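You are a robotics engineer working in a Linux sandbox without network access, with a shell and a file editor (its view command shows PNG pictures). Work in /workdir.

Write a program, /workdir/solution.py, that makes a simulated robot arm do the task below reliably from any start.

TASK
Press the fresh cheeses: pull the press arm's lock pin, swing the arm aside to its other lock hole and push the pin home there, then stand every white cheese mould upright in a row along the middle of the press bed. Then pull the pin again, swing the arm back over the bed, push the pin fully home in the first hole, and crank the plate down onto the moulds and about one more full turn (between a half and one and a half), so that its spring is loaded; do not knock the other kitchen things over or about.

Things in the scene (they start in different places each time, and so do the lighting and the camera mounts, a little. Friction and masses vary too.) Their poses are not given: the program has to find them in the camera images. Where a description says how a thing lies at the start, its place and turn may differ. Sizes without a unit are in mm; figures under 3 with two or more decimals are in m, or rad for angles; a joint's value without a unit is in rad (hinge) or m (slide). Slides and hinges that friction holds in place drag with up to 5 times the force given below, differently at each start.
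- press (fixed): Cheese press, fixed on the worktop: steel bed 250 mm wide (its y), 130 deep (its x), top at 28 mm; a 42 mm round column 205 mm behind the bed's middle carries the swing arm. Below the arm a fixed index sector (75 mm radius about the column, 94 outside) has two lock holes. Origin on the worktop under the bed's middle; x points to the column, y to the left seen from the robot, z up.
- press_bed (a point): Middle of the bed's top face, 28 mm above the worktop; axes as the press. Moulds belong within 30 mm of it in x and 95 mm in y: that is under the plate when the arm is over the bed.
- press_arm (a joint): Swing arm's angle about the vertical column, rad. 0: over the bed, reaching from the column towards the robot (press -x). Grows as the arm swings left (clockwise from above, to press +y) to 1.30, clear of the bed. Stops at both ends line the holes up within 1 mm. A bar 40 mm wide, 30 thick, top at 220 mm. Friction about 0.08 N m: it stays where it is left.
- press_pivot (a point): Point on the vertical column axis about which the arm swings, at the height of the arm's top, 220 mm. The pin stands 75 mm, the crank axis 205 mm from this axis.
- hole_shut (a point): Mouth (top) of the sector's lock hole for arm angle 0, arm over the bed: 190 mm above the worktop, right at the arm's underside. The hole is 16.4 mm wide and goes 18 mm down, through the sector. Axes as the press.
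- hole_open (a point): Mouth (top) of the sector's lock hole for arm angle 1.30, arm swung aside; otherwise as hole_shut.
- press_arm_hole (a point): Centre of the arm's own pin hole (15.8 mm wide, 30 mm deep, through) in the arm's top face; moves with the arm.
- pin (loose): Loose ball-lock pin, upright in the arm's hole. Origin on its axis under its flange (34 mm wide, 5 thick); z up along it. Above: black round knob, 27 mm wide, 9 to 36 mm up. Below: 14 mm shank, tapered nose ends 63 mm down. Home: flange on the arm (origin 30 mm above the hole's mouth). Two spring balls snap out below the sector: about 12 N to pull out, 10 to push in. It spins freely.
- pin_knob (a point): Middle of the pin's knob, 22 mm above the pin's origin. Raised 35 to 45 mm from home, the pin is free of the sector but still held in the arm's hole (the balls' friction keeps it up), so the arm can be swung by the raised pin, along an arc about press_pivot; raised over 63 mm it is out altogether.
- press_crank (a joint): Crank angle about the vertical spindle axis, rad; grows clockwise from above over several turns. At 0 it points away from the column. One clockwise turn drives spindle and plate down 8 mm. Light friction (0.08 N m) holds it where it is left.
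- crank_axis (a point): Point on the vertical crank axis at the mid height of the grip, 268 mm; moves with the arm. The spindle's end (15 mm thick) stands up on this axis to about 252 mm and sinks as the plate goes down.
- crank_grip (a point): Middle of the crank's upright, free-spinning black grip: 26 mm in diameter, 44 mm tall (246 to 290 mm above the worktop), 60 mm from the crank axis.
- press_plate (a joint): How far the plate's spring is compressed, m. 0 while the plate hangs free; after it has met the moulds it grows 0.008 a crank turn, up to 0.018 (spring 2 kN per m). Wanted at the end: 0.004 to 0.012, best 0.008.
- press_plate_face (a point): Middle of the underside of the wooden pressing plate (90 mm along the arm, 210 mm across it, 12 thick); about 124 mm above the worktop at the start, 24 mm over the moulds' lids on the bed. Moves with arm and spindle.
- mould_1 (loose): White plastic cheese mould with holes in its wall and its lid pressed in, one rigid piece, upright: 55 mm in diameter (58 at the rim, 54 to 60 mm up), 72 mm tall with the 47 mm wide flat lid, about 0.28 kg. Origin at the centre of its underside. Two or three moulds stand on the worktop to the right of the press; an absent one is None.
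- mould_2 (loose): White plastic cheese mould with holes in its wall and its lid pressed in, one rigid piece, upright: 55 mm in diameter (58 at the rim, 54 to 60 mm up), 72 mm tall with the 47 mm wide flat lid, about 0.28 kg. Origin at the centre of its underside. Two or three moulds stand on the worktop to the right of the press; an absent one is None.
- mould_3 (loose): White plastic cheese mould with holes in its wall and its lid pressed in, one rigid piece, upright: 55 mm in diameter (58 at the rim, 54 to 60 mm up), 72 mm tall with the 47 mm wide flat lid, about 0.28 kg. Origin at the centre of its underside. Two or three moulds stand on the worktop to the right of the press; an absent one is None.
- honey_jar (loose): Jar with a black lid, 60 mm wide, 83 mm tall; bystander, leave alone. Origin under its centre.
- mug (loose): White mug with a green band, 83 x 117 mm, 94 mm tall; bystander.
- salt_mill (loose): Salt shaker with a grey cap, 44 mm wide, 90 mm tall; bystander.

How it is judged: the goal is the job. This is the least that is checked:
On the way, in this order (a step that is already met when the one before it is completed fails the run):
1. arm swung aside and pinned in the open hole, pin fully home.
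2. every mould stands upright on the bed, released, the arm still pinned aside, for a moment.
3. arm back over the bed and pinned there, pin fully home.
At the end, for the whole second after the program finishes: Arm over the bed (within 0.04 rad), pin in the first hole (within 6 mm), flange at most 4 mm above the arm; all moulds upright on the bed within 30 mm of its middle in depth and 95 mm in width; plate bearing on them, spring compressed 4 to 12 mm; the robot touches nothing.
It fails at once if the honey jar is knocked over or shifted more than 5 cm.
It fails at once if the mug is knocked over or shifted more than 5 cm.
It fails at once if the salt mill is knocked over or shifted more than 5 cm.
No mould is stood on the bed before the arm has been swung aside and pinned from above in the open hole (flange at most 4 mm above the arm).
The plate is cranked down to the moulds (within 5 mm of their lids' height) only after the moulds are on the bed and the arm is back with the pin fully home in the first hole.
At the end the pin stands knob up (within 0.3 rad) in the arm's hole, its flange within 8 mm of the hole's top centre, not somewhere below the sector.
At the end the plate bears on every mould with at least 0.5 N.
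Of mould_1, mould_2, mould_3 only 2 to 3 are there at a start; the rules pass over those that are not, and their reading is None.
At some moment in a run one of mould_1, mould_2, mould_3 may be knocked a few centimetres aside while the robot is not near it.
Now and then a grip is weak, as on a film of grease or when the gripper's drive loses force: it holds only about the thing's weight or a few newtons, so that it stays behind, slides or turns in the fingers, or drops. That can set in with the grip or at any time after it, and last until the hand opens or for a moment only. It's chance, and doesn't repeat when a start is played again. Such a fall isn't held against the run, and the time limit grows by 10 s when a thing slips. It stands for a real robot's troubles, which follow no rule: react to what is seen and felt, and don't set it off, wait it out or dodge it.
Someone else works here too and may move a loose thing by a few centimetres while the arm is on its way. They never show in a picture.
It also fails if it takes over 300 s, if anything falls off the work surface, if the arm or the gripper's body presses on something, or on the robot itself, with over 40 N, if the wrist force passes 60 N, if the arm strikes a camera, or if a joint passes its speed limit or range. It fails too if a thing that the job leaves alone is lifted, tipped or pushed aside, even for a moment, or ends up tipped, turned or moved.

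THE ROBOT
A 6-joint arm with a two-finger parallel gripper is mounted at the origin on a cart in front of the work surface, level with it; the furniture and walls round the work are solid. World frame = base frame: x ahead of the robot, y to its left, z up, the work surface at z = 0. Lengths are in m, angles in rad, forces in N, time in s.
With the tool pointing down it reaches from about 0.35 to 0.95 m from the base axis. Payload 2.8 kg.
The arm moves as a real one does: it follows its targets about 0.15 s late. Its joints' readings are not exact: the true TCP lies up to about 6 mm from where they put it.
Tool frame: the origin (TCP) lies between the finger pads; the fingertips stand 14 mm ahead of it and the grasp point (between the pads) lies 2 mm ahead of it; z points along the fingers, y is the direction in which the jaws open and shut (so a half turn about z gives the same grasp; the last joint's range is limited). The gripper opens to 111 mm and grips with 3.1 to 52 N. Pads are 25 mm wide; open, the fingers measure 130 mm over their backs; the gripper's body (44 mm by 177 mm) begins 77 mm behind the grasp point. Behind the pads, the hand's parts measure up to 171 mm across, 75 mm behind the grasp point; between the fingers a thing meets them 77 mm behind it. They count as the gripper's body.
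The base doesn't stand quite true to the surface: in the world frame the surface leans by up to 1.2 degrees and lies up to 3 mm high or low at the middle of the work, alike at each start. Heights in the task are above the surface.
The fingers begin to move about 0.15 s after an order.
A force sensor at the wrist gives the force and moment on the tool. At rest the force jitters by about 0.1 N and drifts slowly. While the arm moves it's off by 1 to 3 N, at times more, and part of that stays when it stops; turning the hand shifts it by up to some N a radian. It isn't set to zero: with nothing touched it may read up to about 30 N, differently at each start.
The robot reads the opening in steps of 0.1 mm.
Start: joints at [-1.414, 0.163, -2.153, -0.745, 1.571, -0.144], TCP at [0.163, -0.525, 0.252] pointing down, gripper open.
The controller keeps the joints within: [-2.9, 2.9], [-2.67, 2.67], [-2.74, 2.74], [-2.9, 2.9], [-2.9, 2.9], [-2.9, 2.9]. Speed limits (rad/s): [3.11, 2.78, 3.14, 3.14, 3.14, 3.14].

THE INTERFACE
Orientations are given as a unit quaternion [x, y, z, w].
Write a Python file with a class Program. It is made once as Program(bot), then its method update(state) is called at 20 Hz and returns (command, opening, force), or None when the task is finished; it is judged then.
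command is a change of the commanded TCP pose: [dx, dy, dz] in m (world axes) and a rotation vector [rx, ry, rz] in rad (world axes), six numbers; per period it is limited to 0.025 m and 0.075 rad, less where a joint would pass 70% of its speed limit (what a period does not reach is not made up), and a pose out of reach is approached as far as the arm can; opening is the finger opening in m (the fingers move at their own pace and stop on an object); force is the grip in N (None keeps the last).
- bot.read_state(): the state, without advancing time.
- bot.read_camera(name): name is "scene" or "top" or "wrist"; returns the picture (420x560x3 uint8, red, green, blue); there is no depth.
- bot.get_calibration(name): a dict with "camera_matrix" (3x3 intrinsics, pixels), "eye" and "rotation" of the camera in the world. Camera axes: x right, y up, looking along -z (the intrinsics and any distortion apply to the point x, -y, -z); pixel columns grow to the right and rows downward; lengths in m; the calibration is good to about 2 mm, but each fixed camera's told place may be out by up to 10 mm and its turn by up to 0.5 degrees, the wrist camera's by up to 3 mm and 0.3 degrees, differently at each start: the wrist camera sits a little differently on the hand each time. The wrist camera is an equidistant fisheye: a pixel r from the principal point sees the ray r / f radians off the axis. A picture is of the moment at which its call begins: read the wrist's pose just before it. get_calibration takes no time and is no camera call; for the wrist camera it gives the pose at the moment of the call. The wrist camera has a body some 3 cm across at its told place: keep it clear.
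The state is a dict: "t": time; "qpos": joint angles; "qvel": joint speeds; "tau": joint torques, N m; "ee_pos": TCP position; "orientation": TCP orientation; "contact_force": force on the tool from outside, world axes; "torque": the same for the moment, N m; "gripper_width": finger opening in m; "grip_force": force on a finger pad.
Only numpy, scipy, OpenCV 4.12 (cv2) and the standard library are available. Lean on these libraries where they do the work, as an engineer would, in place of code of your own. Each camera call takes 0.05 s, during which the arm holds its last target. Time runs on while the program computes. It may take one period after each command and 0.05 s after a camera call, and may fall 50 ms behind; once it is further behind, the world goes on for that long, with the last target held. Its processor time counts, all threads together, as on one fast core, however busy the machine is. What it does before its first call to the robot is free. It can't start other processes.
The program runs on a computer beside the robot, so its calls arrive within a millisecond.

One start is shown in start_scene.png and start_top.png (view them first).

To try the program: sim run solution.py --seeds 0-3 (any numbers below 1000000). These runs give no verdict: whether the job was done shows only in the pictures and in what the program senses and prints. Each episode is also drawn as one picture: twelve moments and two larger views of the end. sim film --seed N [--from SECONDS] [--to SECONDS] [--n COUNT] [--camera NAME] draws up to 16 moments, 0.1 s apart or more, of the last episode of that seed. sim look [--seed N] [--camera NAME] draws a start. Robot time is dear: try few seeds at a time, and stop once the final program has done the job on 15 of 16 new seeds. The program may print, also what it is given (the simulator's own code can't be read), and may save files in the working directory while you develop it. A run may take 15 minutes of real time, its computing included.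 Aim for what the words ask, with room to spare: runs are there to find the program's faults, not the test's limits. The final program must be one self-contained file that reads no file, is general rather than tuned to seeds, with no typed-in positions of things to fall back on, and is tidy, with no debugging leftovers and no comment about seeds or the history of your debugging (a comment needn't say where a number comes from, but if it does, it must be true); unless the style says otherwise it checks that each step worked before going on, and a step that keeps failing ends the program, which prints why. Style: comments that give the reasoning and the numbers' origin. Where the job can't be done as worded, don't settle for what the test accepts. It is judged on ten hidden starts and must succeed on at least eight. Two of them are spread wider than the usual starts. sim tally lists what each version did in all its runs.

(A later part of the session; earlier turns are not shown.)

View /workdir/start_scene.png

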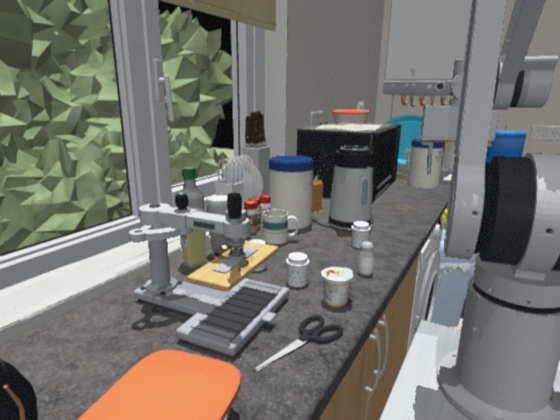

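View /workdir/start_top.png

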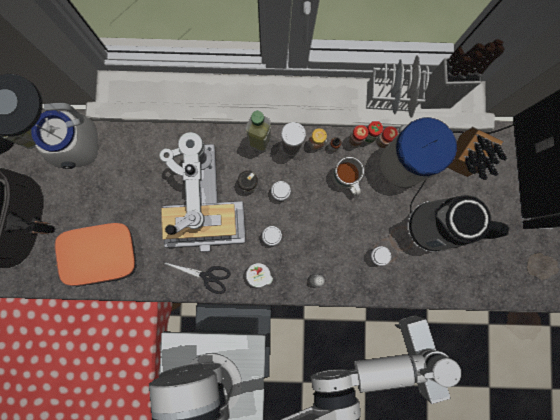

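```bash
cd /workdir; cat > dev/part1.py <<'E'
"""Press the fresh cheeses.

Plan
  1. The top camera finds the press roughly. A flight over the worktop with the
     wrist camera gives the surface's lean, the moulds, and where there is room.
  2. The wrist camera fits a model of the press; the pin is pulled, the arm swung
     to its stop by the pin, and the pin pushed home, all under force control.
  3. Each mould is looked at again, gripped, carried round the other things and
     set down by touch. The row is checked and put right if need be.
  4. The arm is swung back and pinned, and the crank turned. The plate's height
     is measured before and after, which gives the spring's compression.

Every action is a generator that yields one command per control period.
Units are m, rad, N and s. After the survey all positions are in the worktop's
frame (z = 0 on the surface). Sizes are from the task's description unless they
are marked "measured", which means measured in wrist camera pictures.
"""
import itertools
from dataclasses import dataclass, replace

import cv2
import numpy as np
from scipy import ndimage
from scipy.optimize import least_squares
from scipy.spatial.transform import Rotation

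DT = 0.05
UP = np.array([0.0, 0.0, 1.0])

# The press.
ARM_TOP = 0.220
SECTOR_TOP = 0.190
BED_TOP = 0.028
BED_HALF = np.array([0.065, 0.125])
PIN_REACH = 0.075            # from the column's axis
CRANK_REACH = 0.205          # from the column's axis; the bed's middle too
OPEN_ANGLE = 1.30
CRANK_RADIUS = 0.060
PITCH = 0.008                # plate travel per crank turn
PLATE_HALF = np.array([0.045, 0.105])
PLATE_THICKNESS = 0.012
PLATE_START = 0.124          # the plate's underside, roughly
HUB_RADIUS = 0.0323          # measured: the arm's boss round the column
CAP_RADIUS, CAP_TOP = 0.0117, 0.222        # measured: dark cap on that boss
RING_RADIUS = 0.0186                       # measured: ring round the open hole
BUTTON_RADIUS, BUTTON_TOP = 0.0051, 0.0405  # measured: pale button on the knob

# The moulds.
RIM_RADIUS, RIM_TOP = 0.029, 0.060
LID_RADIUS, LID_TOP = 0.0235, 0.072


class Failure(Exception):
    """A step keeps failing; the message says which and why."""


def heading(angle):
    """Horizontal unit vector(s) at `angle` anticlockwise from x."""
    angle = np.asarray(angle, float)
    return np.stack([np.cos(angle), np.sin(angle), np.zeros_like(angle)], -1)


def wrap(angle):
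    return (angle + np.pi) % (2 * np.pi) - np.pi


def flat_distance(a, b):
    return np.linalg.norm((np.asarray(a) - b)[..., :2], axis=-1)


def blur(image, sigma):
    return cv2.GaussianBlur(image, (0, 0), sigma)


# ---------------------------------------------------------------- pictures

@dataclass(frozen=True)
class Frame:
    """A frame given by its axes and origin in the world."""
    axes: np.ndarray
    origin: np.ndarray

    def point(self, world_point):
        return (world_point - self.origin) @ self.axes


WORLD = Frame(np.eye(3), np.zeros(3))


class Grid:
    """A horizontal raster: rows run along x, columns along y."""

    def __init__(self, low, high, step):
        self.low, self.step = np.array(low[:2], float), step
        self.x, self.y = np.meshgrid(np.arange(low[0], high[0], step),
                                     np.arange(low[1], high[1], step), indexing="ij")

    def points(self, z):
        return np.stack([self.x, self.y, np.broadcast_to(z, self.x.shape)], -1)

    def index(self, points):
        """Fractional (row, column) of points."""
        return (points[..., :2] - self.low) / self.step


class View:
    """One picture with the pose it was taken from."""

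    def __init__(self, name, picture, calibration, hand_orientation):
        self.fisheye = name == "wrist"
        self.matrix = np.asarray(calibration["camera_matrix"])
        self.world_eye = np.asarray(calibration["eye"])
        self.world_axes = Rotation.from_quat(calibration["rotation"]).as_matrix() * [1, -1, -1]
        self.world_hand = Rotation.from_quat(hand_orientation).as_matrix()
        self.place(WORLD)
        rgb = picture.astype(np.float32)
        # In the logarithm a contrast is the same in sun and in shadow; so is the
        # colour ratio that sets wood apart from steel. The offsets tame the noise.
        self.shade = blur(np.log(rgb.mean(2) + 15), 0.7)
        self.wood = blur(np.log((rgb[..., 0] + rgb[..., 1] + 20) / (2 * rgb[..., 2] + 20)), 0.7)
        self.colour = np.log((rgb.max(2) + 15) / (rgb.min(2) + 15))

    def place(self, frame, mount=(0.0, 0.0)):
        """Express the pose in `frame`; `mount` is the camera's error along tool x and y."""
        self.axes = frame.axes.T @ self.world_axes
        self.hand = frame.axes.T @ self.world_hand
        self.eye = frame.point(self.world_eye) + self.hand[:, :2] @ mount * self.fisheye
        return self

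    def project(self, points):
        ray = (points - self.eye) @ self.axes
        if self.fisheye:
            side = np.hypot(ray[..., 0], ray[..., 1]) + 1e-12
            scale = np.arctan2(side, ray[..., 2]) / side
        else:
            scale = 1 / ray[..., 2]
        return ray[..., :2] * scale[..., None] * self.matrix[0, 0] + self.matrix[:2, 2]

    def shows(self, pixels):
        """Inside the picture; below row 335 the wrist camera sees only the hand (measured)."""
        height, width = self.shade.shape
        return ((pixels > 2) & (pixels < [width - 3, 335 if self.fisheye else height - 3])).all(-1)

    def sample(self, channel, pixels):
        return ndimage.map_coordinates(getattr(self, channel), [pixels[..., 1], pixels[..., 0]],
                                       order=1, mode="nearest")

    def plan(self, channel, points):
        """The picture as it falls on a raster of points, and which of them it shows."""
        pixels = self.project(points).astype(np.float32)
        image = cv2.remap(getattr(self, channel), pixels, None, cv2.INTER_LINEAR,
                          borderMode=cv2.BORDER_REPLICATE)
        return image, self.shows(pixels)


# ---------------------------------------------------------------- edge models

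@dataclass
class Outline:
    """Points on the top edge of an upright prism, with their outward normals."""
    points: np.ndarray
    normals: np.ndarray
    sign: int                 # +1: the channel is higher inside, -1: lower, 0: either
    depth: float = 0.0        # sides that face the camera show this much lower
    channel: str = "shade"

    def seen_from(self, view):
        facing = ((view.eye - self.points) * self.normals).sum(1) > 0
        return self.points - self.depth * facing[:, None] * UP

    def steps(self, view, offsets):
        """Pixels, pixel normals, and the contrast over 2 px at offsets along the normals."""
        points = self.seen_from(view)
        pixels = view.project(points)
        along = view.project(points + 1e-4 * np.cross(UP, self.normals)) - pixels
        normals = along[:, ::-1] * [1, -1] / np.linalg.norm(along, axis=1, keepdims=True)
        outward = view.project(points + 1e-4 * self.normals) - pixels
        normals *= np.sign((outward * normals).sum(1, keepdims=True))

        def at(shift):
            return view.sample(self.channel, pixels[:, None] + shift[:, None] * normals[:, None])

        step = at(offsets - 1) - at(offsets + 1)
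        return pixels, normals, step * self.sign if self.sign else np.abs(step)


def circle(centre, radius, sign, depth=0.0, count=32):
    normals = heading(np.arange(count) * 2 * np.pi / count)
    return Outline(centre + radius * normals, normals, sign, depth)


def sides(centre, yaw, half, quarters, sign, depth=0.0, channel="shade"):
    """Sides of a rectangle; `quarters` picks them by their normals' quarter turns from `yaw`."""
    points, normals = [], []
    for quarter in quarters:
        normal, along = heading(yaw + np.pi / 2 * np.array([quarter, quarter + 1]))
        out, length = half[quarter % 2], half[1 - quarter % 2]
        spread = np.linspace(-0.9, 0.9, 16)[:, None] * length
        points.append(centre + out * normal + spread * along)
        normals.append(np.tile(normal, (len(spread), 1)))
    return Outline(np.vstack(points), np.vstack(normals), sign, depth, channel)


def support(views, outlines, slack=0.5):
    """The share of the outlines' visible points that have an edge within `slack` px."""
    found = []
    for view, outline in itertools.product(views, outlines):
        pixels, _, step = outline.steps(view, np.linspace(-slack, slack, int(2 * slack) + 1))
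        found.append(np.clip(step.max(1) / 0.15, 0, 1)[view.shows(pixels)])
    found = np.concatenate(found)
    return found.mean() if len(found) else 0.0


def fit_edges(views, model, start, spread, reaches=(6, 4, 2.5, 1.5), mount_spread=None):
    """Fit `model(parameters) -> outlines` to the pictures' edges.

    Each round looks for the best edge within `reach` px along every normal and
    solves a robust least squares problem, with `spread` as the prior's standard
    deviation. With `mount_spread` the wrist camera's place on the hand is fitted
    too; its correction is the second result.
    """
    count = len(start)
    spread = np.r_[spread, [mount_spread or 1e-9] * 2]
    start = np.r_[start, 0.0, 0.0]
    scaled = np.zeros(len(start))
    for reach in reaches:
        offsets = np.arange(-reach, reach + 0.01, 0.25)
        outlines = model((start + scaled * spread)[:count])
        matches = []
        for view in views:
            targets, directions, drops, good = [], [], [], []
            for outline in outlines:
                pixels, normals, step = outline.steps(view, offsets)
                best = step.max(1, keepdims=True)
                near = np.abs(offsets - offsets[step.argmax(1)][:, None]) < 1.1
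                weight = np.maximum(step - 0.7 * best, 0) * near + 1e-12
                shift = weight @ offsets / weight.sum(1)
                targets.append(pixels + shift[:, None] * normals)
                directions.append(normals)
                drops.append(outline.seen_from(view) - outline.points)
                good.append((best[:, 0] > 0.08) & view.shows(pixels))
            matches.append([np.concatenate(x) for x in (targets, directions, drops, good)])

        def residuals(trial):
            values = start + trial * spread
            points = np.vstack([outline.points for outline in model(values[:count])])
            errors = []
            for view, (targets, directions, drops, good) in zip(views, matches):
                pixels = view.project(points + drops - view.hand[:, :2] @ values[count:])
                errors.append(((pixels - targets) * directions).sum(1)[good])
            errors = np.concatenate(errors)
            # Cauchy loss on the edges alone: the prior must stay quadratic.
            robust = np.sign(errors) * np.sqrt(np.log1p((4 * errors / reach) ** 2))
            return np.r_[robust, trial]

        scaled = least_squares(residuals, scaled, max_nfev=8).x
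    values = start + scaled * spread
    return values[:count], values[count:]


def disc_map(view, grid, z, radius, signed=True):
    """For every cell: how much of a disc's edge is seen round it (1 = all, brighter inside)."""
    image, shown = view.plan("shade", grid.points(z))
    image = blur(image, 0.8)
    gx, gy = np.gradient(image)
    norm = np.sqrt(gx ** 2 + gy ** 2 + 0.035 ** 2)
    gx, gy = gx / norm * shown, gy / norm * shown
    size = int(radius / grid.step) + 2
    kx, ky = np.mgrid[-size:size + 1, -size:size + 1].astype(np.float32)
    distance = np.hypot(kx, ky) + 1e-6
    ring = np.maximum(1 - np.abs(distance - radius / grid.step), 0)
    ring /= ring.sum()
    kx, ky = kx / distance, ky / distance
    if signed:
        pairs = [(gx, -kx), (gy, -ky)]
    else:   # the doubled angle makes an edge count whichever side is brighter
        pairs = [(gx * gx - gy * gy, kx * kx - ky * ky), (2 * gx * gy, 2 * kx * ky)]
    return sum(cv2.filter2D(field, -1, (ring * kernel).astype(np.float32),
                            borderType=cv2.BORDER_CONSTANT) for field, kernel in pairs)


def peaks(score, grid, least, apart):
    """Local maxima above `least` as (score, point), best first."""
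    top = ndimage.maximum_filter(score, 2 * int(apart / grid.step) + 1)
    found = [(score[i, j], np.array([grid.x[i, j], grid.y[i, j], 0.0]))
             for i, j in np.argwhere((score == top) & (score > least))]
    return sorted(found, key=lambda item: -item[0])


# ---------------------------------------------------------------- the press

@dataclass(frozen=True)
class Press:
    """The column's foot, the press's yaw, and its moving parts."""
    x: float
    y: float
    z: float
    yaw: float
    swing: float = 0.0
    lift: float = 0.0          # of the pin, from home
    crank: float = 0.0
    plate: float = PLATE_START

    @property
    def foot(self):
        return np.array([self.x, self.y, self.z])

    @property
    def arm_yaw(self):
        """The direction from the arm's tip to the column."""
        return self.yaw - self.swing

    def on_arm(self, reach, height):
        return self.foot - reach * heading(self.arm_yaw) + height * UP

    def on_bed(self, x=0.0, y=0.0):
        return (self.foot + (x - CRANK_REACH) * heading(self.yaw)
                + y * heading(self.yaw + np.pi / 2) + BED_TOP * UP)

    def bed_coordinates(self, points):
        return (points - self.on_bed()) @ heading(self.yaw + np.array([0, np.pi / 2])).T

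    def pin(self, height):
        return self.on_arm(PIN_REACH, ARM_TOP + self.lift + height)

    def grip(self, height):
        return (self.on_arm(CRANK_REACH, height)
                + CRANK_RADIUS * heading(self.arm_yaw + np.pi - self.crank))

    def frame_outlines(self):
        outlines = [circle(self.on_arm(0, ARM_TOP), HUB_RADIUS, 1),
                    circle(self.on_arm(0, CAP_TOP), CAP_RADIUS, -1),
                    # the plain stretch of the bar, between pin and crank
                    sides(self.on_arm(0.140, ARM_TOP), self.arm_yaw, (0.035, 0.020), (1, 3), 1)]
        if self.swing < OPEN_ANGLE / 2:     # otherwise the arm hides the open hole
            hole = replace(self, swing=OPEN_ANGLE).on_arm(PIN_REACH, SECTOR_TOP)
            outlines.append(circle(hole, RING_RADIUS, 1))
        return outlines

    def pin_outlines(self):
        # The knob's edges are rounded, so 3 mm are left off at either end.
        return [circle(self.pin(BUTTON_TOP), BUTTON_RADIUS, 1),
                circle(self.pin(0.033), 0.0135, -1, depth=0.021)]

    def plate_outlines(self):
        top = self.on_arm(CRANK_REACH, self.plate + PLATE_THICKNESS)
        return [sides(top, self.arm_yaw, PLATE_HALF, range(4), 1, PLATE_THICKNESS, "wood")]

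    def grip_outlines(self):
        return [circle(self.grip(0.287), 0.013, -1, depth=0.038)]

    def outlines(self):
        return self.frame_outlines() + self.pin_outlines() + self.plate_outlines()


def fit_press(views, press, spreads, outlines=Press.outlines, **options):
    """Refine the fields named in `spreads`; returns the press and the mount's correction."""
    def with_values(values):
        return replace(press, **dict(zip(spreads, values)))

    # The model keeps the same outlines while it moves, as the swing changes little.
    values, mount = fit_edges(views, lambda v: outlines(with_values(v)),
                              [getattr(press, name) for name in spreads],
                              list(spreads.values()), **options)
    return with_values(values), mount


def find_press(view):
    """The press in the top picture: hub-like discs, each tried at every likely yaw."""
    grid = Grid((0.35, -0.7), (1.0, 0.7), 0.003)      # what the robot can reach
    score = disc_map(view, grid, ARM_TOP, HUB_RADIUS) - disc_map(view, grid, CAP_TOP, CAP_RADIUS)
    trials = [Press(*hub, yaw) for _, hub in peaks(score, grid, 0.3, 0.03)[:3]
              for yaw in np.arange(-0.8, 0.81, 0.04)]
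    if not trials:
        raise Failure("the top camera shows no press")
    best = max(trials, key=lambda press: support([view], press.outlines(), slack=1.0))
    return fit_press([view], best, dict(x=0.005, y=0.005, yaw=0.04), reaches=(2.5, 1.5))[0]


def find_crank(views, press):
    """The crank's angle, within a half turn of the last known: where the black grip is."""
    def blackness(trial):
        inside = circle(trial.grip(0.28), 0.007, 0, count=8).points
        total = 0.0
        for view in views:
            pixels = view.project(inside)
            # A hidden place counts as neither black nor bright.
            total -= np.where(view.shows(pixels), view.sample("shade", pixels), 4.3).mean()
        return total / len(views) + 2 * support(views, trial.grip_outlines(), slack=1.0)

    trials = [replace(press, crank=press.crank + turn) for turn in np.arange(-np.pi, np.pi, 0.06)]
    return fit_press(views, max(trials, key=blackness), dict(crank=0.05), Press.grip_outlines,
                     reaches=(4, 2.5))[0]


# ---------------------------------------------------------------- the moulds

def mould_outlines(base, sign):
    return [circle(base + RIM_TOP * UP, RIM_RADIUS, sign),
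            circle(base + LID_TOP * UP, LID_RADIUS, sign)]


def mould_map(view, grid, level, signed=True):
    """How like an upright mould standing at height `level` each cell looks, and which are seen."""
    rim = disc_map(view, grid, level + RIM_TOP, RIM_RADIUS, signed)
    lid = disc_map(view, grid, level + LID_TOP, LID_RADIUS, signed)
    lid_plane = grid.points(level + LID_TOP)
    size = (int(0.03 / grid.step) | 1,) * 2           # a square that fits inside the lid
    colour, shown = view.plan("colour", lid_plane)
    white = cv2.blur(colour, size) < 0.16
    shown = cv2.erode(shown.astype(np.uint8), np.ones(size, np.uint8), iterations=2) > 0
    # From straight above the white lid melts into the rim, from aside it hides part of it.
    return (0.7 * np.maximum(rim, lid) + 0.3 * np.minimum(rim, lid)) * white * shown, shown


# ---------------------------------------------------------------- free space

def texture(view, points):
    """The worktop's fine speckle, clipped so that strong edges do not drown it."""
    image, shown = view.plan("shade", points)
    return np.clip(image - blur(image, 2.0), -0.05, 0.05) * shown


def likeness(a, b, window):
    """Local normalised cross-correlation."""
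    return blur(a * b, window) / np.sqrt(blur(a * a, window) * blur(b * b, window) + 1e-9)


def neighbours(views):
    """Pairs of views far enough apart to show height, near enough to look alike."""
    return [(i, j) for i, j in itertools.combinations(range(len(views)), 2)
            if 0.07 < flat_distance(views[i].eye, views[j].eye) < 0.33]


def find_surface(views, grid):
    """The worktop's frame: the plane on which the pictures' speckle coincides."""
    levels = np.arange(-0.021, 0.0151, 0.003)    # 3 mm, the lean and the hand's 6 mm error
    pairs = neighbours(views)
    match = []
    for level in levels:
        plans = [texture(view, grid.points(level)) for view in views]
        match.append(sum(blur(plans[i] * plans[j], 5.0) for i, j in pairs))
    match = np.array(match)
    weight = np.maximum(match - 0.7 * match.max(0), 0) + 1e-12
    height = np.tensordot(levels, weight, 1) / weight.sum(0)
    sharpness = match.max(0) - np.median(match, 0)
    good = (sharpness > np.percentile(sharpness, 75))
    design = np.c_[grid.x[good], grid.y[good], np.ones(good.sum())]
    plane = least_squares(lambda p: (design @ p - height[good]) / 0.001, np.zeros(3),
                          loss="soft_l1").x
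    if np.median(np.abs(design @ plane - height[good])) > 0.003:
        raise Failure("the worktop's plane could not be measured")
    return Frame(Rotation.from_rotvec([plane[1], -plane[0], 0]).as_matrix(), plane[2] * UP)


def bare_worktop(views, grid):
    """For each view, the cells where it sees bare worktop: another view agrees with it there."""
    plans = [[texture(view, grid.points(level)) for view in views] for level in (-0.002, 0.002)]
    best = np.zeros((len(views),) + grid.x.shape, np.float32)
    for i, j in neighbours(views):
        match = np.maximum(*[likeness(plan[i], plan[j], 2.2) for plan in plans])
        best[[i, j]] = np.maximum(best[[i, j]], match)
    # Chance agreement comes in specks and slivers, real worktop in patches.
    disc = cv2.getStructuringElement(cv2.MORPH_ELLIPSE, (7, 7))
    return [cv2.morphologyEx((one > 0.65).astype(np.uint8), cv2.MORPH_OPEN, disc) for one in best]
E
cat > dev/t1.py <<'E'
import sys,pickle,time
exec(open('dev/part1.py').read())
np.set_printoptions(precision=4,suppress=True,linewidth=170)
def load(f):
    sh,log=pickle.load(open(f,'rb'));V=[View(n,im,c,st['orientation']) for n,t,im,c,st in sh]
    for v,s in zip(V,sh): v.im=s[2]
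    return V
def draw(v,outs,f=2):
    im=cv2.resize(v.im[...,::-1].copy(),None,fx=f,fy=f,interpolation=cv2.INTER_CUBIC)
    for o in outs:
        for p in v.project(o.seen_from(v)): cv2.circle(im,tuple(int(x) for x in (p+.5)*f),1,(0,0,255),-1)
    return im
def ps(p): return np.array([p.x,p.y,p.z,p.yaw,p.swing,p.lift,p.crank,p.plate])
if __name__=='__main__':
  rows=[];rows2=[]
  for s in (6,20,23):
    V=load(f'data/s{s}.pkl');t=time.time()
    p=find_press(V[0]);print(s,ps(p),support([V[0]],p.outlines(),1),time.time()-t)
    S=V[2:12];g=Grid((.2,-.7),(.86,.1),.0025)
    t=time.time();F=find_surface(S,g);print(F.axes[:,2],F.origin,time.time()-t)
    for v in V: v.place(F)
    t=time.time();B=bare_worktop(S,g);print(time.time()-t)
    row=[]
    for z in (0.02,.06,.125,.18):
        free=0
        for v,b in zip(S,B):
            P=g.points(z);q=v.eye+(P-v.eye)*v.eye[2]/(v.eye[2]-z);ij=g.index(q).astype(np.float32)
            free=free+cv2.remap(b,ij[...,::-1].copy(),None,cv2.INTER_NEAREST)
        row.append(cv2.cvtColor(np.where(free>1,255,free*128).astype(np.uint8),8))
    uv=V[0].project(g.points(.04)).astype(np.float32);row.insert(0,cv2.remap(V[0].im[...,::-1].copy(),uv,None,1))
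    M=[mould_map(v,g,0) for v in S];sc=np.sort(np.array([m[0] for m in M]),0)[-3:].mean(0)
    print('wrist',[(round(float(a),2),b[:2]) for a,b in peaks(sc,g,.25,.03)])
    print('top',[(round(float(a),2),b[:2]) for a,b in peaks(mould_map(V[0],g,0)[0],g,.3,.03)])
    rows.append(np.hstack([r[::-1,::-1] for r in row]))
    W=V[12:];p=find_press(V[0]);t=time.time()
    p,m=fit_press(W,p,dict(x=.01,y=.01,z=.004,yaw=.03,plate=.004),reaches=(16,10,6,4,2.5,1.5),mount_spread=.003);print(ps(p),m,time.time()-t)
    for v in W:v.place(F,m)
    t=time.time();p=find_crank(W,p);print(ps(p),time.time()-t,[support(W,[o]) for o in p.outlines()+p.grip_outlines()], 'pred',.124-p.crank/2/np.pi*.008)
    rows2.append(np.hstack([draw(v,p.outlines()+p.grip_outlines())[60:700,240:880] for v in W[1:]]))
  cv2.imwrite('m.png',np.vstack(rows));cv2.imwrite('m2.png',np.vstack(rows2))
E
OMP_NUM_THREADS=1 python3 dev/t1.py
```

View /workdir/m.png

View /workdir/m2.png

```text
6 [ 0.7104  0.0119  0.     -0.0386  0.      0.      0.      0.124 ] 0.9294335 0.4393801689147949
[ 0.0274 -0.0138  0.9995] [0.     0.     0.0153] 1.667524814605713
0.251340389251709
wrist [(0.96, array([ 0.6525, -0.145 ])), (0.94, array([ 0.3   , -0.3275])), (0.62, array([ 0.3075, -0.255 ])), (0.48, array([ 0.3225, -0.155 ])), (0.46, array([ 0.7225, -0.175 ])), (0.46, array([ 0.54  , -0.0825])), (0.41, array([ 0.7225, -0.275 ])), (0.41, array([ 0.785, -0.03 ])), (0.41, array([ 0.6425, -0.215 ])), (0.4, array([ 0.6975, -0.0925])), (0.4, array([ 0.415 , -0.1575])), (0.4, array([ 0.225 , -0.4175])), (0.39, array([ 0.695 , -0.3875])), (0.38, array([ 0.5325, -0.21  ])), (0.38, array([ 0.225, -0.225])), (0.38, array([ 0.7925, -0.1825])), (0.38, array([ 0.595, -0.025])), (0.37, array([ 0.225, -0.32 ])), (0.37, array([ 0.6875, -0.0275])), (0.37, array([0.3  , 0.015])), (0.36, array([ 0.5875, -0.3875])), (0.35, array([ 0.255, -0.37 ])), (0.35, array([ 0.3925, -0.02  ])), (0.35, array([ 0.47  , -0.0925])), (0.35, array([ 0.2025, -0.0475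])), (0.35, array([ 0.675, -0.29 ])), (0.33, array([0.55 , 0.055])), (0.33, array([ 0.4175, -0.2675])), (0.33, array([ 0.5825, -0.4575])), (0.33, array([ 0.6025, -0.1825])), (0.33, array([ 0.2525, -0.1275])), (0.32, array([ 0.8075, -0.1175])), (0.32, array([ 0.2225, -0.2725])), (0.32, array([ 0.66  , -0.4575])), (0.32, array([ 0.22 , -0.125])), (0.32, array([0.71  , 0.0675])), (0.31, array([0.66 , 0.065])), (0.31, array([ 0.2175, -0.1875])), (0.31, array([ 0.785, -0.35 ])), (0.3, array([ 0.32  , -0.0575])), (0.3, array([ 0.785, -0.26 ])), (0.29, array([0.7575, 0.03  ])), (0.29, array([0.3575, 0.045 ])), (0.29, array([ 0.62  , -0.0925])), (0.28, array([ 0.335 , -0.3825])), (0.28, array([ 0.82 , -0.445])), (0.27, array([ 0.815, -0.505])), (0.27, array([ 0.5175, -0.145 ])), (0.26, array([ 0.37  , -0.4825])), (0.26, array([ 0.5375, -0.34  ]))]
top [(0.95, array([ 0.3075, -0.335 ])), (0.94, array([ 0.6625, -0.1475])), (0.75, array([0.2275, 0.05  ])), (0.68, array([ 0.8275, -0.5625])), (0.58, array([ 0.2275, -0.4475])), (0.56, array([ 0.23, -0.68])), (0.56, array([ 0.2275, -0.315 ])), (0.55, array([0.7075, 0.04  ])), (0.54, array([ 0.8275, -0.5175])), (0.49, array([ 0.5825, -0.01  ])), (0.48, array([ 0.5175, -0.0125])), (0.48, array([ 0.77  , -0.2175])), (0.48, array([ 0.2275, -0.3925])), (0.47, array([ 0.33, -0.16])), (0.46, array([ 0.64 , -0.015])), (0.46, array([ 0.7   , -0.4475])), (0.45, array([ 0.2725, -0.6325])), (0.45, array([ 0.5975, -0.6525])), (0.45, array([0.61  , 0.0425])), (0.43, array([ 0.72 , -0.025])), (0.42, array([ 0.54  , -0.0825])), (0.41, array([ 0.635, -0.47 ])), (0.41, array([ 0.3175, -0.0175])), (0.4, array([ 0.7   , -0.3875])), (0.4, array([ 0.83  , -0.4525])), (0.4, array([0.4875, 0.0625])), (0.4, array([ 0.275, -0.565])), (0.39, array([ 0.275 , -0.1775])), (0.39, array([ 0.6375, -0.205 ])), (0.39, array([ 0.2725, -0.1025])), (0.39, array([ 0.5325, -0.7   ])), (0.38, array([0.32  , 0.0475])), (0.38, array([ 0.28, -0.01])), (0.37, array([ 0.4875,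 -0.5625])), (0.37, array([ 0.6825, -0.28  ])), (0.37, array([ 0.6375, -0.5875])), (0.37, array([ 0.2925, -0.2575])), (0.36, array([0.755, 0.04 ])), (0.36, array([ 0.82  , -0.1625])), (0.36, array([ 0.5925, -0.415 ])), (0.36, array([ 0.82, -0.07])), (0.35, array([ 0.555 , -0.5225])), (0.34, array([0.52, 0.05])), (0.33, array([ 0.425 , -0.5725])), (0.32, array([ 0.4025, -0.025 ])), (0.32, array([ 0.4575, -0.085 ])), (0.32, array([ 0.5875, -0.29  ])), (0.32, array([0.405, 0.015])), (0.32, array([ 0.3325, -0.48  ])), (0.32, array([0.2775, 0.0875])), (0.32, array([ 0.5725, -0.3575])), (0.31, array([ 0.2725, -0.065 ])), (0.31, array([0.4475, 0.015 ])), (0.31, array([ 0.77 , -0.385]))]
[ 0.7043  0.0152 -0.0066 -0.0343  0.      0.      0.      0.125 ] [ 0.0003 -0.0014] 0.41922450065612793
[ 0.7043  0.0152 -0.0066 -0.0343  0.      0.      0.7193  0.125 ] 0.1677243709564209 [np.float32(0.70470375), np.float32(0.97390336), np.float32(0.27902532), np.float32(0.79455453), np.float32(1.0), np.float32(0.9975517), np.float32(0.8410839), np.float32(0.6977257)] pred 0.12308417865083295
20 [0.6999 0.0251 0.     0.0047 0.     0.     0.     0.124 ] 0.95179677 0.43518877029418945
[ 0.0286 -0.0143  0.9995] [0.     0.     0.0148] 1.4494023323059082
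0.2514936923980713
wrist [(0.95, array([ 0.45 , -0.185])), (0.94, array([ 0.4925, -0.395 ])), (0.92, array([ 0.4975, -0.4975])), (0.56, array([ 0.7825, -0.1775])), (0.5, array([ 0.3275, -0.3275])), (0.46, array([ 0.3225, -0.155 ])), (0.46, array([ 0.68 , -0.005])), (0.43, array([ 0.4725, -0.0875])), (0.41, array([ 0.7825, -0.06  ])), (0.4, array([ 0.71 , -0.245])), (0.39, array([ 0.5625, -0.445 ])), (0.38, array([ 0.37  , -0.1475])), (0.38, array([ 0.5125, -0.0975])), (0.38, array([ 0.645, -0.305])), (0.37, array([ 0.6675, -0.065 ])), (0.37, array([ 0.795, -0.005])), (0.37, array([0.735 , 0.0625])), (0.36, array([ 0.785 , -0.3875])), (0.36, array([ 0.815 , -0.2225])), (0.35, array([ 0.54 , -0.025])), (0.35, array([ 0.5925, -0.015 ])), (0.35, array([ 0.765 , -0.2525])), (0.34, array([ 0.32, -0.01])), (0.34, array([ 0.81 , -0.345])), (0.34, array([ 0.255 , -0.2025])), (0.33, array([0.605, 0.03 ])), (0.33, array([ 0.645 , -0.4275])), (0.33, array([ 0.28 , -0.285])), (0.32, array([ 0.5775, -0.32  ])), (0.32, array([ 0.6025, -0.065 ])), (0.32, array([ 0.6075, -0.215 ])), (0.31, array([ 0.3125, -0.255 ])), (0.31, array([ 0.82  , -0.4475])), (0.3, array([ 0.4175, -0.3125])), (0.29, array([0.4275, 0.0075])), (0.29, array([ 0.37 , -0.035])), (0.27, array([ 0.65, -0.13])), (0.27, array([ 0.815, -0.505])), (0.27, array([ 0.52  , -0.1475])), (0.27, array([ 0.2 , -0.06])), (0.26, array([ 0.37  , -0.4825])), (0.26, array([ 0.6175, -0.1175])), (0.26, array([0.33  , 0.0525])), (0.26, array([0.375 , 0.0575])), (0.26, array([ 0.5725, -0.2275])), (0.26, array([ 0.225, -0.25 ])), (0.25, array([ 0.49, -0.29]))]
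top [(0.97, array([ 0.4525, -0.1975])), (0.96, array([ 0.4975, -0.41  ])), (0.93, array([ 0.5025, -0.51  ])), (0.66, array([ 0.825, -0.575])), (0.63, array([0.2675, 0.0125])), (0.62, array([ 0.3275, -0.345 ])), (0.59, array([0.2275, 0.0525])), (0.56, array([ 0.8275, -0.525 ])), (0.56, array([ 0.6225, -0.13  ])), (0.54, array([0.55  , 0.0475])), (0.54, array([0.6925, 0.05  ])), (0.54, array([ 0.6225, -0.605 ])), (0.53, array([ 0.7575, -0.2275])), (0.52, array([ 0.29  , -0.2675])), (0.51, array([ 0.565, -0.455])), (0.5, array([ 0.2325, -0.675 ])), (0.5, array([ 0.2375, -0.44  ])), (0.47, array([ 0.4475, -0.0875])), (0.46, array([ 0.8175, -0.075 ])), (0.44, array([ 0.7075, -0.535 ])), (0.44, array([ 0.2375, -0.31  ])), (0.44, array([ 0.5925, -0.0025])), (0.43, array([ 0.5275, -0.0825])), (0.42, array([ 0.7125, -0.0625])), (0.42, array([0.43  , 0.0175])), (0.42, array([ 0.695 , -0.0975])), (0.42, array([ 0.2725, -0.1125])), (0.41, array([ 0.3225, -0.165 ])), (0.41, array([ 0.385, -0.31 ])), (0.41, array([ 0.2725, -0.0675])), (0.41, array([ 0.8275, -0.4625])), (0.4, array([ 0.5625, -0.35  ])), (0.4, array([0.6125, 0.05  ])), (0.39, array([ 0.685 , -0.3325])), (0.39, array([0.755 , 0.0375])), (0.38, array([ 0.235, -0.39 ])), (0.38, array([ 0.815 , -0.0075])), (0.38, array([ 0.2725, -0.5725])), (0.37, array([0.4975, 0.0425])), (0.37, array([0.8175, 0.0325])), (0.37, array([ 0.8175, -0.1775])), (0.36, array([ 0.5   , -0.0125])), (0.36, array([ 0.46, -0.35])), (0.35, array([ 0.82 , -0.345])), (0.35, array([ 0.6625, -0.0075])), (0.35, array([0.32 , 0.045])), (0.35, array([ 0.2725, -0.635 ])), (0.35, array([ 0.225 , -0.1625])), (0.34, array([ 0.6   , -0.6575])), (0.33, array([0.3925, 0.0125])), (0.32, array([ 0.3325, -0.2525])), (0.32, array([ 0.6075, -0.32  ])), (0.32, array([ 0.545, -0.65 ])), (0.32, array([ 0.4825, -0.3025])), (0.31, array([ 0.33 , -0.485])), (0.31, array([ 0.695, -0.165])), (0.31, array([ 0.5175, -0.1575])), (0.3, array([0.355, 0.075])), (0.3, array([ 0.845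, -0.635])), (0.3, array([ 0.3725, -0.14  ]))]
[ 0.695   0.0344 -0.0062  0.0105  0.      0.      0.      0.124 ] [ 0.0003 -0.0012] 0.4252495765686035
[ 0.695   0.0344 -0.0062  0.0105  0.      0.      0.7904  0.124 ] 0.1634387969970703 [np.float32(0.7040703), np.float32(1.0), np.float32(0.27645928), np.float32(0.7216299), np.float32(1.0), np.float32(0.98344475), np.float32(0.8301055), np.float32(0.6409471)] pred 0.12299369268594436
23 [ 0.7177  0.0157  0.     -0.1322  0.      0.      0.      0.124 ] 0.93789935 0.4298830032348633
[ 0.0348 -0.0132  0.9993] [0.     0.     0.0189] 1.4032704830169678
0.24425482749938965
wrist [(0.98, array([ 0.605, -0.2  ])), (0.97, array([ 0.53, -0.25])), (0.95, array([ 0.36  , -0.3975])), (0.6, array([ 0.3675, -0.275 ])), (0.48, array([ 0.3175, -0.15  ])), (0.48, array([ 0.5425, -0.075 ])), (0.47, array([ 0.785, -0.03 ])), (0.45, array([ 0.5925, -0.0025])), (0.39, array([ 0.4725, -0.0675])), (0.38, array([ 0.785 , -0.1775])), (0.35, array([ 0.8075, -0.3375])), (0.32, array([ 0.275, -0.205])), (0.31, array([0.375 , 0.0575])), (0.31, array([ 0.3   , -0.0375])), (0.3, array([ 0.57  , -0.4775])), (0.3, array([0.3  , 0.015])), (0.3, array([ 0.715 , -0.0075])), (0.3, array([ 0.2175, -0.1825])), (0.3, array([ 0.28  , -0.2875])), (0.29, array([ 0.82  , -0.4475])), (0.29, array([ 0.2025, -0.0425])), (0.28, array([ 0.37 , -0.145])), (0.28, array([0.44  , 0.0525])), (0.25, array([ 0.3875, -0.195 ]))]
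top [(0.98, array([ 0.6125, -0.205 ])), (0.97, array([ 0.5375, -0.255 ])), (0.96, array([ 0.3675, -0.4   ])), (0.65, array([ 0.8225, -0.57  ])), (0.63, array([ 0.47  , -0.2825])), (0.61, array([0.7175, 0.045 ])), (0.59, array([ 0.3575, -0.2725])), (0.58, array([ 0.645, -0.   ])), (0.57, array([ 0.825 , -0.5225])), (0.49, array([ 0.3675, -0.0725])), (0.49, array([ 0.2825, -0.0125])), (0.49, array([ 0.5275, -0.64  ])), (0.49, array([ 0.325 , -0.1575])), (0.48, array([ 0.7175, -0.09  ])), (0.48, array([ 0.225 , -0.1525])), (0.48, array([0.6375, 0.0575])), (0.48, array([0.58 , 0.065])), (0.46, array([ 0.5675, -0.465 ])), (0.46, array([ 0.53 , -0.175])), (0.45, array([ 0.82  , -0.1675])), (0.44, array([ 0.8275, -0.46  ])), (0.44, array([ 0.82, -0.08])), (0.44, array([ 0.7775, -0.2425])), (0.43, array([ 0.56  , -0.0725])), (0.43, array([ 0.635, -0.585])), (0.42, array([ 0.2725, -0.6225])), (0.42, array([ 0.32, -0.02])), (0.41, array([ 0.62 , -0.395])), (0.41, array([ 0.2725, -0.5625])), (0.41, array([ 0.5075, -0.3875])), (0.41, array([ 0.3975, -0.1775])), (0.4, array([ 0.275 , -0.1775])), (0.4, array([ 0.675, -0.175])), (0.4, array([ 0.3075, -0.335 ])), (0.4, array([ 0.685, -0.14 ])), (0.39, array([ 0.27  , -0.5175])), (0.39, array([ 0.8225, -0.0025])), (0.39, array([0.325 , 0.0475])), (0.38, array([ 0.3075, -0.405 ])), (0.38, array([ 0.58  , -0.1175])), (0.38, array([ 0.325, -0.115])), (0.37, array([ 0.4025, -0.02  ])), (0.36, array([ 0.2725, -0.2625])), (0.36, array([ 0.82, -0.35])), (0.36, array([ 0.4975, -0.5525])), (0.34, array([ 0.3925, -0.4725])), (0.33, array([0.7625, 0.0425])), (0.33, array([ 0.46  , -0.0525])), (0.33, array([ 0.845 , -0.6325])), (0.33, array([0.23  , 0.0425])), (0.33, array([ 0.6425, -0.3075])), (0.32, array([0.455 , 0.0425])), (0.32, array([ 0.225 , -0.0525])), (0.32, array([ 0.7375, -0.025 ])), (0.32, array([ 0.2775, -0.0775])), (0.31, array([ 0.4525, -0.6625])), (0.31, array([ 0.835, -0.685])), (0.31, array([ 0.7025, -0.4675]))]
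[ 0.7074  0.0243 -0.0052 -0.1142  0.      0.      0.      0.1231] [ 0.0009 -0.0012] 0.42725205421447754
[ 0.7074  0.0243 -0.0052 -0.1142  0.      0.      0.8838  0.1231] 0.1623547077178955 [np.float32(0.58749723), np.float32(0.9188779), np.float32(0.2773174), np.float32(0.7905323), np.float32(0.9920238), np.float32(0.97323096), np.float32(0.776776), np.float32(0.6702686)] pred 0.12287472225873491
```

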